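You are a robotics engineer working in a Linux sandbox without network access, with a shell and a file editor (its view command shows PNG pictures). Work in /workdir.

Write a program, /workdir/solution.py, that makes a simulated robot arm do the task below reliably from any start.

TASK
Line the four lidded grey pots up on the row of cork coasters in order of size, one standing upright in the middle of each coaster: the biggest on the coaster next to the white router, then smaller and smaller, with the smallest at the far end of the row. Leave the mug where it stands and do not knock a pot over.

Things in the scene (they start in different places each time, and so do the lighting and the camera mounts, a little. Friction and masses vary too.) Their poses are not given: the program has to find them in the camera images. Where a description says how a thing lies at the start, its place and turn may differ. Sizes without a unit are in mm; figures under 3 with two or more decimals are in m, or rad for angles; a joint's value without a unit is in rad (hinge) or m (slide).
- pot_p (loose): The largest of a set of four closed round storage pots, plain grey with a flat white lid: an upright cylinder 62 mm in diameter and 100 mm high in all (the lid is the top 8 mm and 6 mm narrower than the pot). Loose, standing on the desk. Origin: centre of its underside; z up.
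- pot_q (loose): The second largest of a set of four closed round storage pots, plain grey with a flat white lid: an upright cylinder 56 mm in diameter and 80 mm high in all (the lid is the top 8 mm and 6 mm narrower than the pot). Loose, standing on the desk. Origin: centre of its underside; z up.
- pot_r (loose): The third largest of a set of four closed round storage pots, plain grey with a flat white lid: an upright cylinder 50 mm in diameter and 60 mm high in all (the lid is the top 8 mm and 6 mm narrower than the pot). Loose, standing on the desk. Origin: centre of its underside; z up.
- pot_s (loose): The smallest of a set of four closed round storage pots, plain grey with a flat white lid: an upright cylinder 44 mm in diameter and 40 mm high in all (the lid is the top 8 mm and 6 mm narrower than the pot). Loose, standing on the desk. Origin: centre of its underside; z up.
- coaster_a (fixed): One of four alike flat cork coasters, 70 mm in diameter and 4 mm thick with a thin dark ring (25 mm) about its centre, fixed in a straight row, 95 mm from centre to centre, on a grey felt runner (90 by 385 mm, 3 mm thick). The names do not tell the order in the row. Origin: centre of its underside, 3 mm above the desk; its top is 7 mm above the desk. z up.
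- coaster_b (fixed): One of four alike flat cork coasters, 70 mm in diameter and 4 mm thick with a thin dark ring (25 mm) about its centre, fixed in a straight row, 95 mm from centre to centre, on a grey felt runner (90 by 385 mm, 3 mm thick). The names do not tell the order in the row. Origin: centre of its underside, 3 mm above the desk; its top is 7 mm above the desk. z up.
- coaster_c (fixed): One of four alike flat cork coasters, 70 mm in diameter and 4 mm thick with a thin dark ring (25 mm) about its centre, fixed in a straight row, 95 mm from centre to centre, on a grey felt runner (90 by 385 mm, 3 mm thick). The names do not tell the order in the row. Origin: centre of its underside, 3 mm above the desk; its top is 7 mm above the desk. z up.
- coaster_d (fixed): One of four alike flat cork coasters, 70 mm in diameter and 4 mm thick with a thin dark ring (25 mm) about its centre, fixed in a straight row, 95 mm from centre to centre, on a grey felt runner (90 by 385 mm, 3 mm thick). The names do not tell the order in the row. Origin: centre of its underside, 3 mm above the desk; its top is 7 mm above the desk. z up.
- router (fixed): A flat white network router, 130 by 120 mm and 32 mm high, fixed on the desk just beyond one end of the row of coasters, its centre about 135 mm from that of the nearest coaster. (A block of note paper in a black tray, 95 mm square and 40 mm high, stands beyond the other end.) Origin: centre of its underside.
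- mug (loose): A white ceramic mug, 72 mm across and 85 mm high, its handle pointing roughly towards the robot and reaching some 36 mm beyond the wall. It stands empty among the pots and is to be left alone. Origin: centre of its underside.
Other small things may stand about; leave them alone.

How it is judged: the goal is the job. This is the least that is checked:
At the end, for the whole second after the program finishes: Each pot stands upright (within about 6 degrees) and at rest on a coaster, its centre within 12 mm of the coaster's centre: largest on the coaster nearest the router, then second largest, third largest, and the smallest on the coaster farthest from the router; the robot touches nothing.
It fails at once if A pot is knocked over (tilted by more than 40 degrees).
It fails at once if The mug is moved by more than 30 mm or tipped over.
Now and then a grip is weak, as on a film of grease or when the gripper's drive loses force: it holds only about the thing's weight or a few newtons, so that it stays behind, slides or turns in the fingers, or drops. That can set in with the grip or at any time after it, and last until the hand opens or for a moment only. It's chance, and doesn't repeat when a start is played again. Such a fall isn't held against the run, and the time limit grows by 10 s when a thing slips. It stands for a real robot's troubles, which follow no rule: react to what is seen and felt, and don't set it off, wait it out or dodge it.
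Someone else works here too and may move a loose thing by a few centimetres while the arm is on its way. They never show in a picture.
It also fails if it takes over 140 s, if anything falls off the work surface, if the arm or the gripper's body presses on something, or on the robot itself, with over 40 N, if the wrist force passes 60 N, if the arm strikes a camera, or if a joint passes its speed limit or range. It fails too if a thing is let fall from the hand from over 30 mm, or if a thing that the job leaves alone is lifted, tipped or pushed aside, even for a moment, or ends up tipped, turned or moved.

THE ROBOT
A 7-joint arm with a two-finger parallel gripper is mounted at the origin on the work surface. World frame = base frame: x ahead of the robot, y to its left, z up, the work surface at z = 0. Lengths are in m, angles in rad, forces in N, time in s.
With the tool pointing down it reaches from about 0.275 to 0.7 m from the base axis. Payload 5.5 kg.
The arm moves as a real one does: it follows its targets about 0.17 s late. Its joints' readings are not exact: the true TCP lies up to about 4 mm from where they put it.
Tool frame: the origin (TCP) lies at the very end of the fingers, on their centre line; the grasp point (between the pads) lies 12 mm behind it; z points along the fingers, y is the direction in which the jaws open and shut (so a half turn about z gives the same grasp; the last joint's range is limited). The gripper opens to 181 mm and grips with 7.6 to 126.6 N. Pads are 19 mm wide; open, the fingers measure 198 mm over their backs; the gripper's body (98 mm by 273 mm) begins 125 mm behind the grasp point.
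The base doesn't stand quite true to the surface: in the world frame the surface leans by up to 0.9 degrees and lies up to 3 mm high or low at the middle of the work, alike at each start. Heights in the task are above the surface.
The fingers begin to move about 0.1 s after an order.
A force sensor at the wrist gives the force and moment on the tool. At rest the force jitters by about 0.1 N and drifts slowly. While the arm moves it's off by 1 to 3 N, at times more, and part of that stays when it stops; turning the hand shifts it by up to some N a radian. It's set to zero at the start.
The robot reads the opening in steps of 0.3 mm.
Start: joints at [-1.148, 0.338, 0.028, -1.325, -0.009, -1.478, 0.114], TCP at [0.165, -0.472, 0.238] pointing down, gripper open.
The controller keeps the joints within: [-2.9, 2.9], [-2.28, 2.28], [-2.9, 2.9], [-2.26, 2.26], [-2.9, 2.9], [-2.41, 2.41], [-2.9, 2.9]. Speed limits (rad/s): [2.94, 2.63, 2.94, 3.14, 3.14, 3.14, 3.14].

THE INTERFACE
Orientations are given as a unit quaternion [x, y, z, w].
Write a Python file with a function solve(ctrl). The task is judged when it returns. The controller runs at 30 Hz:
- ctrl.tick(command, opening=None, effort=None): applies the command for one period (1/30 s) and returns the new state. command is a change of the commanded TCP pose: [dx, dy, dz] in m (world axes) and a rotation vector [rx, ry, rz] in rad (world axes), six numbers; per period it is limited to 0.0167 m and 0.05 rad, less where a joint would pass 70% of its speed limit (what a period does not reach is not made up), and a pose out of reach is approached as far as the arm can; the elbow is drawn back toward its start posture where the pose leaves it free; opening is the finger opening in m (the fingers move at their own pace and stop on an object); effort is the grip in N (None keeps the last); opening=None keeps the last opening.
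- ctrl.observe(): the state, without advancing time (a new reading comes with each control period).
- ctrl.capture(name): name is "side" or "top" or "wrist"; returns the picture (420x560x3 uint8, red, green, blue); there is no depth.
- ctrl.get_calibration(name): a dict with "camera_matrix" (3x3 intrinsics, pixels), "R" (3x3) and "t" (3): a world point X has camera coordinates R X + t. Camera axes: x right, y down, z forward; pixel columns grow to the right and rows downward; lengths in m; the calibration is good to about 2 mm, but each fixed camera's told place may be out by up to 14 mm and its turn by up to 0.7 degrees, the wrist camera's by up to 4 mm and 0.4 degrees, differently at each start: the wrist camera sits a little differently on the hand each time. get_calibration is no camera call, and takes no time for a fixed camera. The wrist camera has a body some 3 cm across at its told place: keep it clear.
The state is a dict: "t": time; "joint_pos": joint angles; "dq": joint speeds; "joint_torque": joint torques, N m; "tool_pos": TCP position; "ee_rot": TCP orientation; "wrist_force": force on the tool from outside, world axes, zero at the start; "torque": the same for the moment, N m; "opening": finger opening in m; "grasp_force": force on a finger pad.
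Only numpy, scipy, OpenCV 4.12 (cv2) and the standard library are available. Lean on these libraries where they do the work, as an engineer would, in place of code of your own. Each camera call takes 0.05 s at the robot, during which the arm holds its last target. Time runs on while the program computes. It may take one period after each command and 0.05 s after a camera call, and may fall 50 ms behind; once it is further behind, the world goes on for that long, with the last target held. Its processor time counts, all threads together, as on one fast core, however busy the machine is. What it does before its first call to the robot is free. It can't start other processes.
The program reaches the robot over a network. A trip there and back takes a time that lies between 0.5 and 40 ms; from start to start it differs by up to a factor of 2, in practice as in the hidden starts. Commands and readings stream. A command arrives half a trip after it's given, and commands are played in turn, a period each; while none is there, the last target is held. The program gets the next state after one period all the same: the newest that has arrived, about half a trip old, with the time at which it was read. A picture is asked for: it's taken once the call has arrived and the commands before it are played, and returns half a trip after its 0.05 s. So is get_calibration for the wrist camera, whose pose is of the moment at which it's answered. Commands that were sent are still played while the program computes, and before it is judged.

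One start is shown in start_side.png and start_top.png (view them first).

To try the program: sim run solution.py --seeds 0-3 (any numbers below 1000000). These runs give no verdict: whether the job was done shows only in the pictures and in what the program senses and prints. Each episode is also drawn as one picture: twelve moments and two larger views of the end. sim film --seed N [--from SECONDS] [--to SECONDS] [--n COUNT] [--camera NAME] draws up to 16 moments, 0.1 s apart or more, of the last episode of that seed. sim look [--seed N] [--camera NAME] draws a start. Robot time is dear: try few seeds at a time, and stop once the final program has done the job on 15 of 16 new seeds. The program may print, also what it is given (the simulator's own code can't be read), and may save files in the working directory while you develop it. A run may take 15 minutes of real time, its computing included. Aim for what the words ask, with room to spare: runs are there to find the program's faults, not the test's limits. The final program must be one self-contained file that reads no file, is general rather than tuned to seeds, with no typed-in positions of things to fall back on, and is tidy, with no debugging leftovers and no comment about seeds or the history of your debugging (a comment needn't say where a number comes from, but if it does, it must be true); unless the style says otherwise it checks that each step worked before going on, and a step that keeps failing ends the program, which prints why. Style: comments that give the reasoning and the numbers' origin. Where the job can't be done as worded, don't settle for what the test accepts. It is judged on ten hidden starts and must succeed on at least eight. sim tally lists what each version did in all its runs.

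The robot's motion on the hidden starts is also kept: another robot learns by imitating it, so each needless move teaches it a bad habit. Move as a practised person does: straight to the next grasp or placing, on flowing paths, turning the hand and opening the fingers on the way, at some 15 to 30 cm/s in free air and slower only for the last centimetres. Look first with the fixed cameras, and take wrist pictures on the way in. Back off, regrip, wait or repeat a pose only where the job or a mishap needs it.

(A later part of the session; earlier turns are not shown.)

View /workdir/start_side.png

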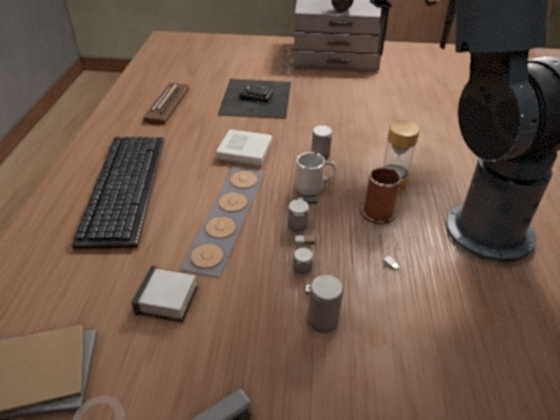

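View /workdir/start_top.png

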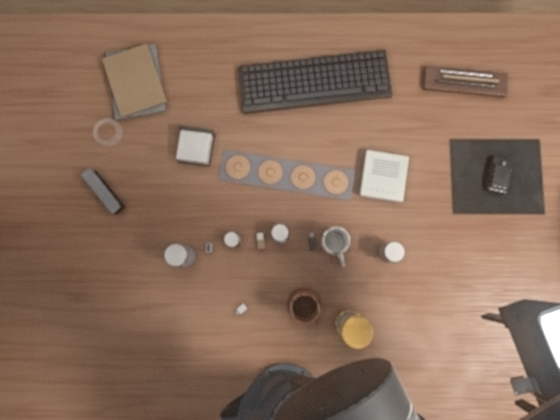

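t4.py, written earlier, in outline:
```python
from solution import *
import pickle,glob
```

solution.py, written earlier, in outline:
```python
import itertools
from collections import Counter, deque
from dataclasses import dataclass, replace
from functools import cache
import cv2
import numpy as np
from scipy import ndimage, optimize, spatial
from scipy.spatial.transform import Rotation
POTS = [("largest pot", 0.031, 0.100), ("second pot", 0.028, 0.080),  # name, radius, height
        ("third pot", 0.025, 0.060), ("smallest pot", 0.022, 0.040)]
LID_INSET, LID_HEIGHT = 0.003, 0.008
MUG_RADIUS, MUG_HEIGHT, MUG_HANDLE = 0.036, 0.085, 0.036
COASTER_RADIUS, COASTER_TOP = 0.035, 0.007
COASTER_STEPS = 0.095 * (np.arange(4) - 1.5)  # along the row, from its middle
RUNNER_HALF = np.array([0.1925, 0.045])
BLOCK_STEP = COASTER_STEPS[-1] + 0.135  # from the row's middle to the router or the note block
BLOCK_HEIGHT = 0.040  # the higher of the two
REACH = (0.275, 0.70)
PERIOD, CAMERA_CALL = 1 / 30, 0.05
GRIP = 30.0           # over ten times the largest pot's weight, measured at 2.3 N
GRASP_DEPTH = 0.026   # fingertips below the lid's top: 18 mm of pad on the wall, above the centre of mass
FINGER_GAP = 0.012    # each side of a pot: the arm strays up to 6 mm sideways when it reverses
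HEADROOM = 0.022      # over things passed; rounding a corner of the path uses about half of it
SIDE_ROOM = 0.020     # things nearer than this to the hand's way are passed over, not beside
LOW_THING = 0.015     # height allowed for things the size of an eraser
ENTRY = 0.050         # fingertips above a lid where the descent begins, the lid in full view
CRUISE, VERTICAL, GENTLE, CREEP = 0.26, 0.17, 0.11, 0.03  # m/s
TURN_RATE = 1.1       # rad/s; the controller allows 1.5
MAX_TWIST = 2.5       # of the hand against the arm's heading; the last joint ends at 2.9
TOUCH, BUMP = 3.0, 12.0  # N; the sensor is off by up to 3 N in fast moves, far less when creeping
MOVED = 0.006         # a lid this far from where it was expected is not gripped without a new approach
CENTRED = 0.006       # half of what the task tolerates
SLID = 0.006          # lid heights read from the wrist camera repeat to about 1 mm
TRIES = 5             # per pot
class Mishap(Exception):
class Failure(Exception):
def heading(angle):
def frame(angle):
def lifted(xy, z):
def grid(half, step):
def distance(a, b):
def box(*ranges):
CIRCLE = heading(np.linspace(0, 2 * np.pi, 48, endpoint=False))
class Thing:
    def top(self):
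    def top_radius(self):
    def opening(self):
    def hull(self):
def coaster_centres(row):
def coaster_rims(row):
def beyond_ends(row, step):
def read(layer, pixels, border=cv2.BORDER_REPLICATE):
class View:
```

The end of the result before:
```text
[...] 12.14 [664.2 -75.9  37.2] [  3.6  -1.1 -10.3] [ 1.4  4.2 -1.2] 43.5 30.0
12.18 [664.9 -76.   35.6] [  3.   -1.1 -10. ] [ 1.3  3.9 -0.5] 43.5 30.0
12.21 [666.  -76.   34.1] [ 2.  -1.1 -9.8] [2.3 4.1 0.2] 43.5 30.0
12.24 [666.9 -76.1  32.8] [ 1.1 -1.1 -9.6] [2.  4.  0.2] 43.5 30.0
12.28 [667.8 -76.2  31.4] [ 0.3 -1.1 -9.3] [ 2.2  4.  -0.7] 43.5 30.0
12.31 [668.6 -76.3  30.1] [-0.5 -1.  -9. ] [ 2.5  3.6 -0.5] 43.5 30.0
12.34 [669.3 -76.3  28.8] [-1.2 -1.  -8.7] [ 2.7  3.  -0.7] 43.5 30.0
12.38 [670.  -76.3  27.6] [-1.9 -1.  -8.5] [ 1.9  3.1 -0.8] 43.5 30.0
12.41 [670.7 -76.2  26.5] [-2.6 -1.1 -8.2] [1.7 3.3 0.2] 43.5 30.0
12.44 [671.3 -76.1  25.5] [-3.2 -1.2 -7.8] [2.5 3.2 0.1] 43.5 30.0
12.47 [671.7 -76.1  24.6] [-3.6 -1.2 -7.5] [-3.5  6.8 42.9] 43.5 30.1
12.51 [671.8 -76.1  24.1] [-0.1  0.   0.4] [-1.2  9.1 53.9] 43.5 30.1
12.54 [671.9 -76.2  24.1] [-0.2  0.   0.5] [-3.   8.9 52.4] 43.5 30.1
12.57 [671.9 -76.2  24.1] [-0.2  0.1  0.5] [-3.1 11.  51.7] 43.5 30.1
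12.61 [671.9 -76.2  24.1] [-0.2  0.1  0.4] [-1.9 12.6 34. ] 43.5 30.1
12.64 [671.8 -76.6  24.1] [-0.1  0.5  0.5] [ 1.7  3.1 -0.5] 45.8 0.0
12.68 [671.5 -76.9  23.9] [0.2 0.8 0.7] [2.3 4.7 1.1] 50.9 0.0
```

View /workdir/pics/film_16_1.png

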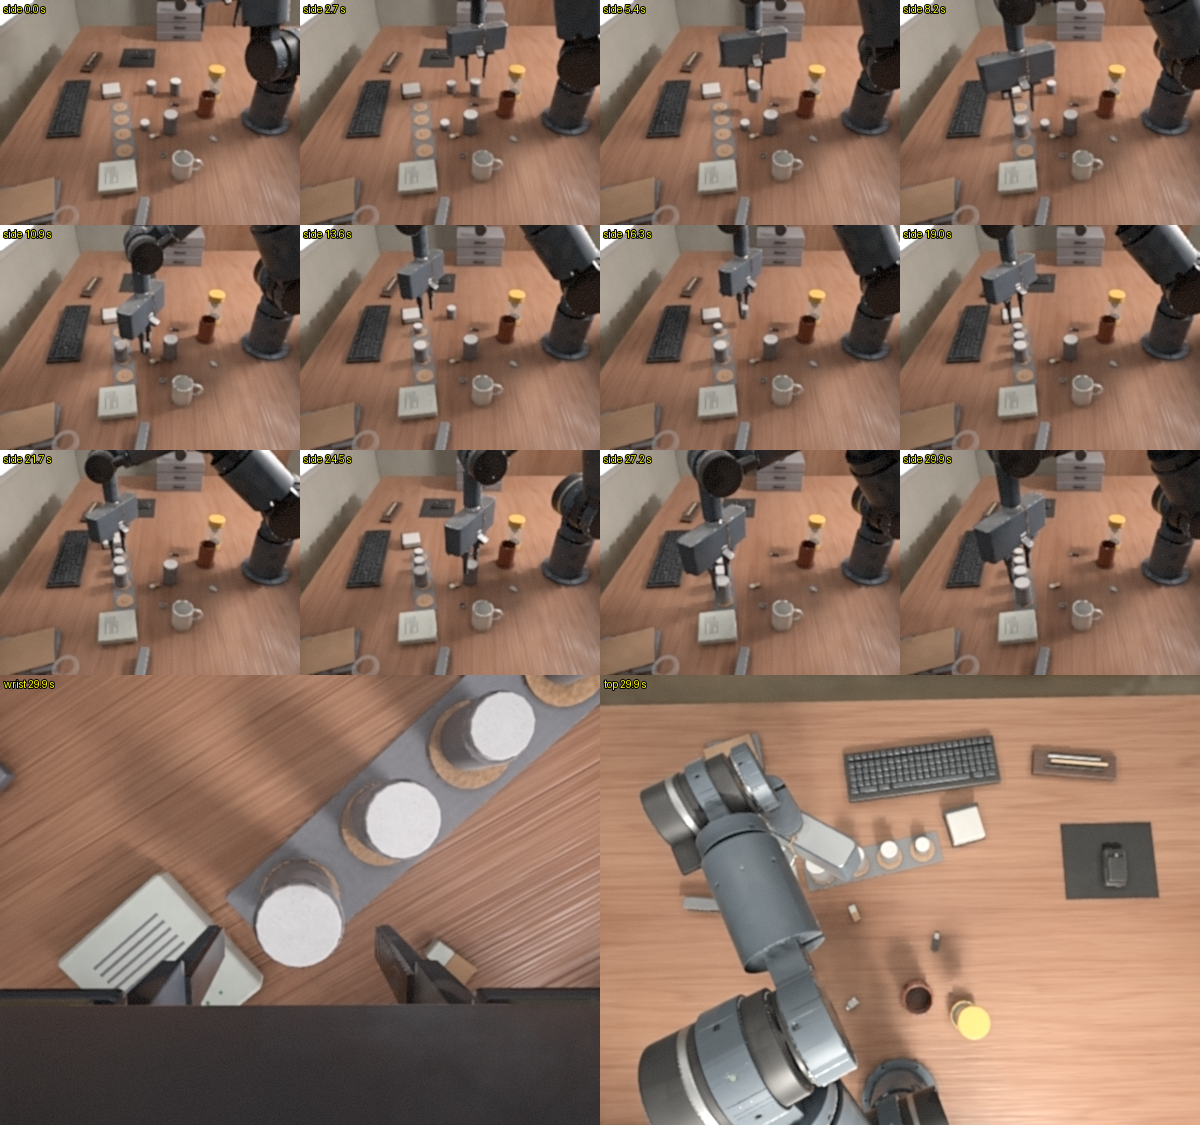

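```bash
cd /workdir; cat > rp.py <<'E'
import solution as so
from solution import *
import pickle,sys
np.set_printoptions(precision=1,suppress=True,linewidth=200)
def load(f):
    D=pickle.load(open(f,'rb'))
    class C:
        k=0
        def observe(s): return s.st
        def capture(s,n): s.st=s.p[3]; return s.p[1]
        def get_calibration(s,n): return D['cal'][n]
    c=C(); c.p=D['P'][0]; c.st=c.p[2]; arm=Arm(c); out=[]
    for p in D['P'][1:]:
        if p[0]=='wrist':
            c.p=p; arm.states.append(p[2]); v,pos=arm.look(); v.image=p[1]; out.append((p[2],v,pos))
    return D,out
if __name__=='__main__':
    D,L=load(sys.argv[1]); a,b=float(sys.argv[2]),float(sys.argv[3]); T=[]
    for s,v,pos in L:
        if a<=s['t']<=b:
            im=v.image[:330,:,::-1].copy(); cv2.drawContours(im,cv2.findContours(255-v.clear,cv2.RETR_LIST,cv2.CHAIN_APPROX_NONE)[0],-1,(0,255,0),1)
            cv2.putText(im,'%.2f'%s['t'],(5,20),0,.6,(255,255,255),2); T.append(im)
    T+=[T[0]*0]*(-len(T)%3); cv2.imwrite('m1.png',np.vstack([np.hstack(T[i:i+3]) for i in range(0,len(T),3)]))
E
python3 rp.py data/r_a_8444.pkl 0 9; cp m1.png m2.png; python3 - <<'E'
from rp import *
T=[]
for f,ts in (('data/r_a_8444.pkl',(2.62,4.12,8.74,11.3,15.04,18.5)),('data/r_a_19080.pkl',(9.43,11.86,15.07,17.06,24.26,26.78))):
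    D,L=load(f)
    for t in ts:
        s,v,pos=min(L,key=lambda l:abs(l[0]['t']-t))
        T.append(cv2.resize(v.image[170:320,200:370,::-1],None,fx=2.7,fy=2.7,interpolation=cv2.INTER_CUBIC))
cv2.imwrite('m1.png',np.vstack([np.hstack(T[i:i+4]) for i in range(0,len(T),4)]))
E
```

View /workdir/m2.png

View /workdir/m1.png

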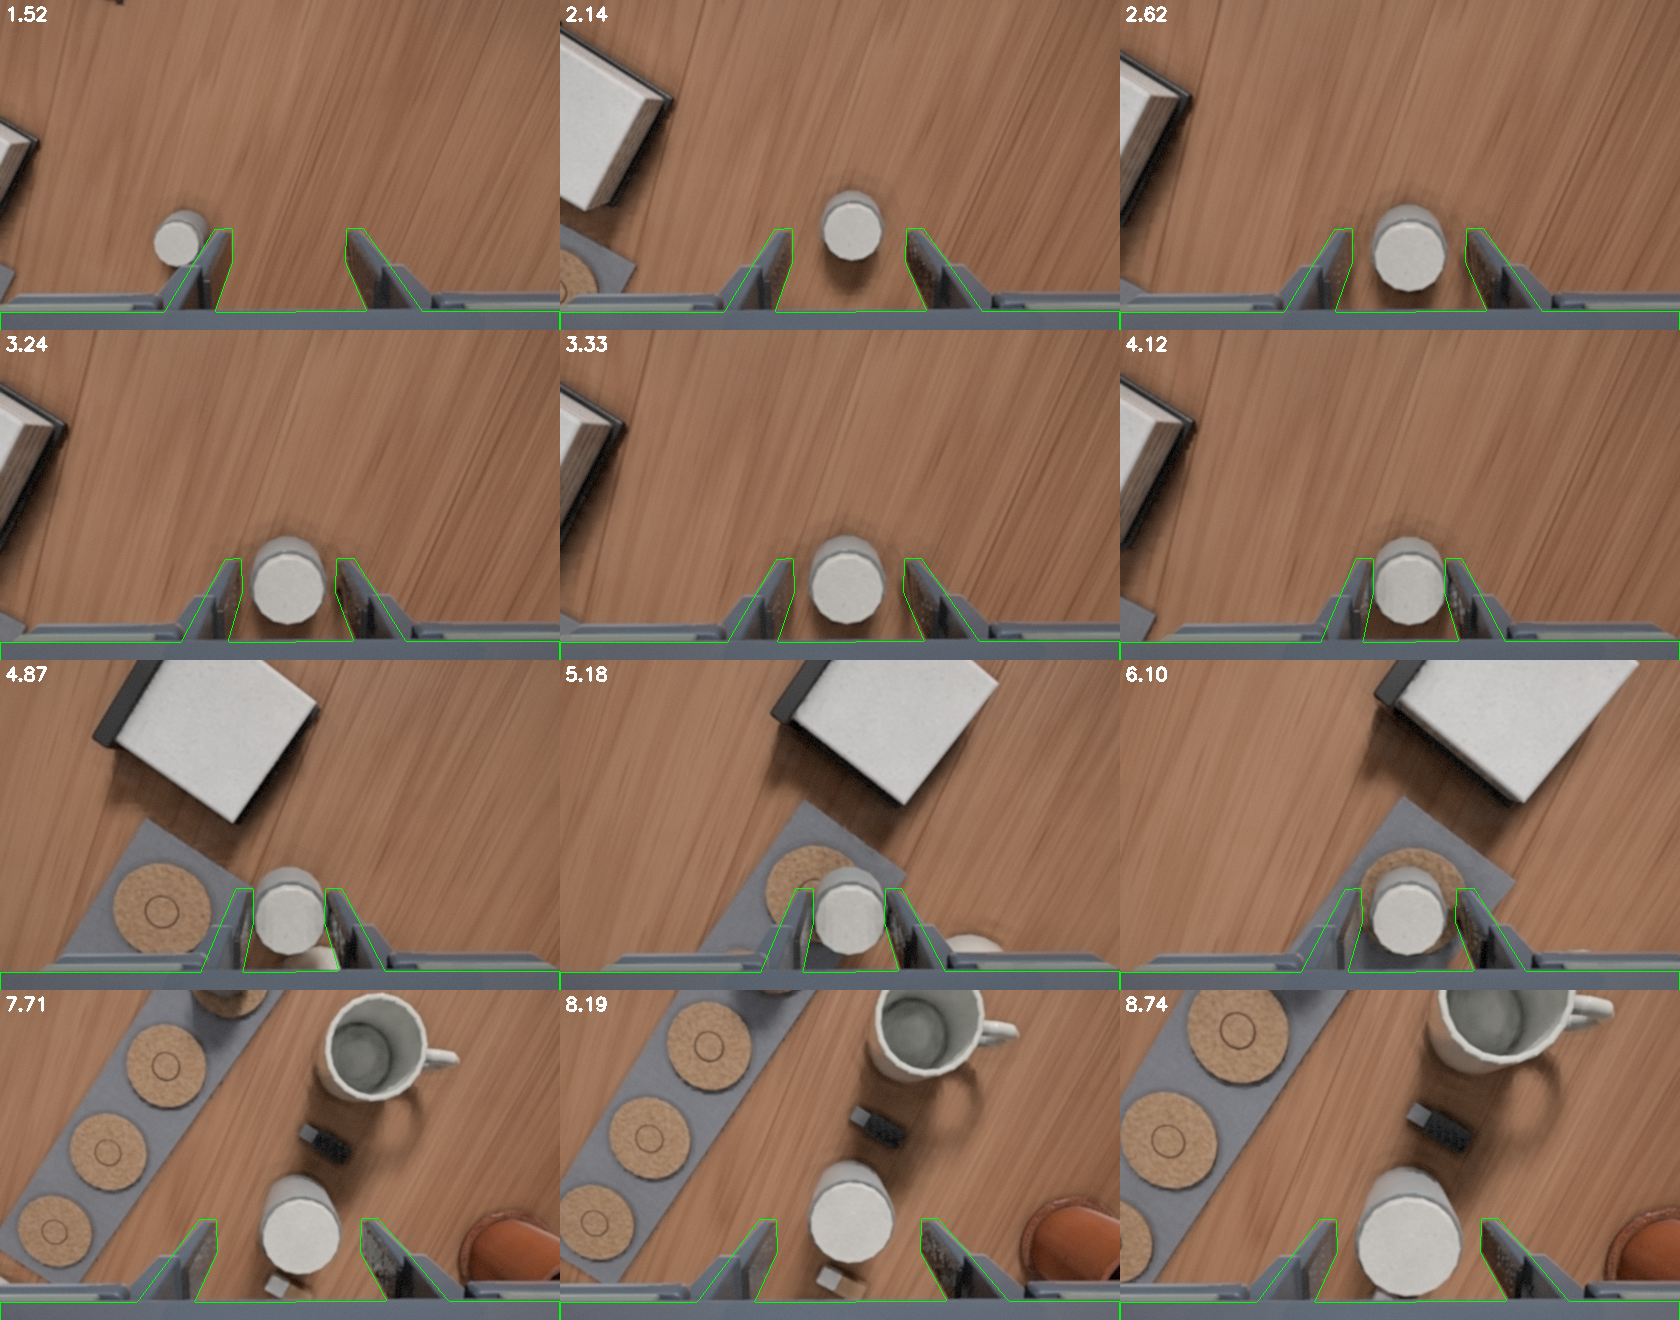

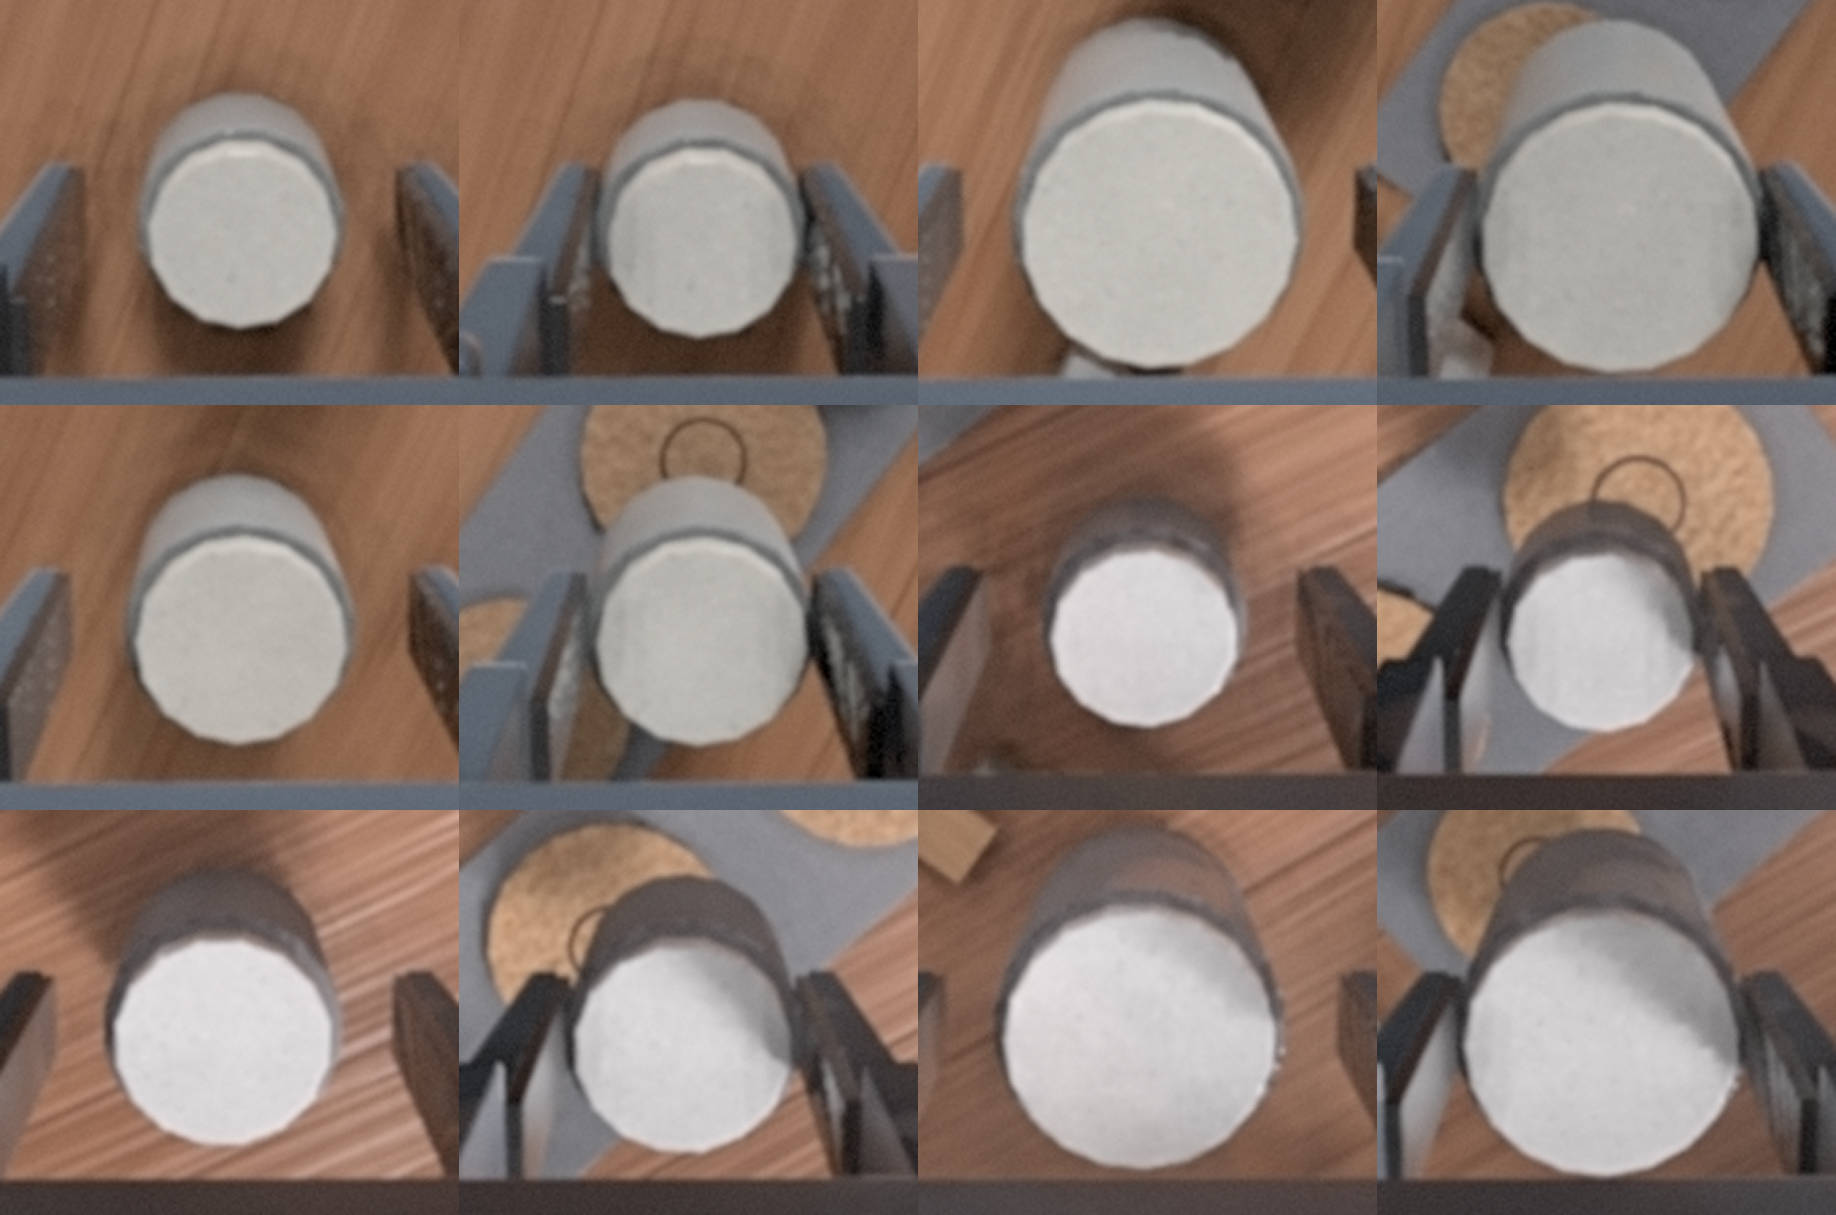

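```bash
cd /workdir; cat > t7.py <<'E'
from t4 import *
T=[]
for k,(name,im,cal) in enumerate(views()):
    if k%3: continue
    v=View(im,**cal)
    rg=v.red-v.green; 
    med=cv2.medianBlur(im,61).astype(np.float32)+4; L=np.log(med)
    d=np.dstack([v.red,v.green,v.blue])-L
    dark=d[...,1]<-0.6; red=(d[...,0]-d[...,1])>0.12; yel=(d[...,1]-d[...,2])>0.2
    m=np.dstack([dark,yel,red]).astype(np.uint8)*255
    m2=ndimage.binary_opening(ndimage.binary_closing(dark|red|yel,iterations=2),iterations=3)
    o=(im[...,::-1]*.4+m*.6).astype(np.uint8); cv2.drawContours(o,cv2.findContours(m2.astype(np.uint8),cv2.RETR_LIST,cv2.CHAIN_APPROX_NONE)[0],-1,(255,255,255),1)
    T.append(o[130:370,130:450])
cv2.imwrite('m1.png',np.vstack([np.hstack(T[i:i+6]) for i in range(0,24,6)]))
E
python3 t7.py
```

View /workdir/m1.png

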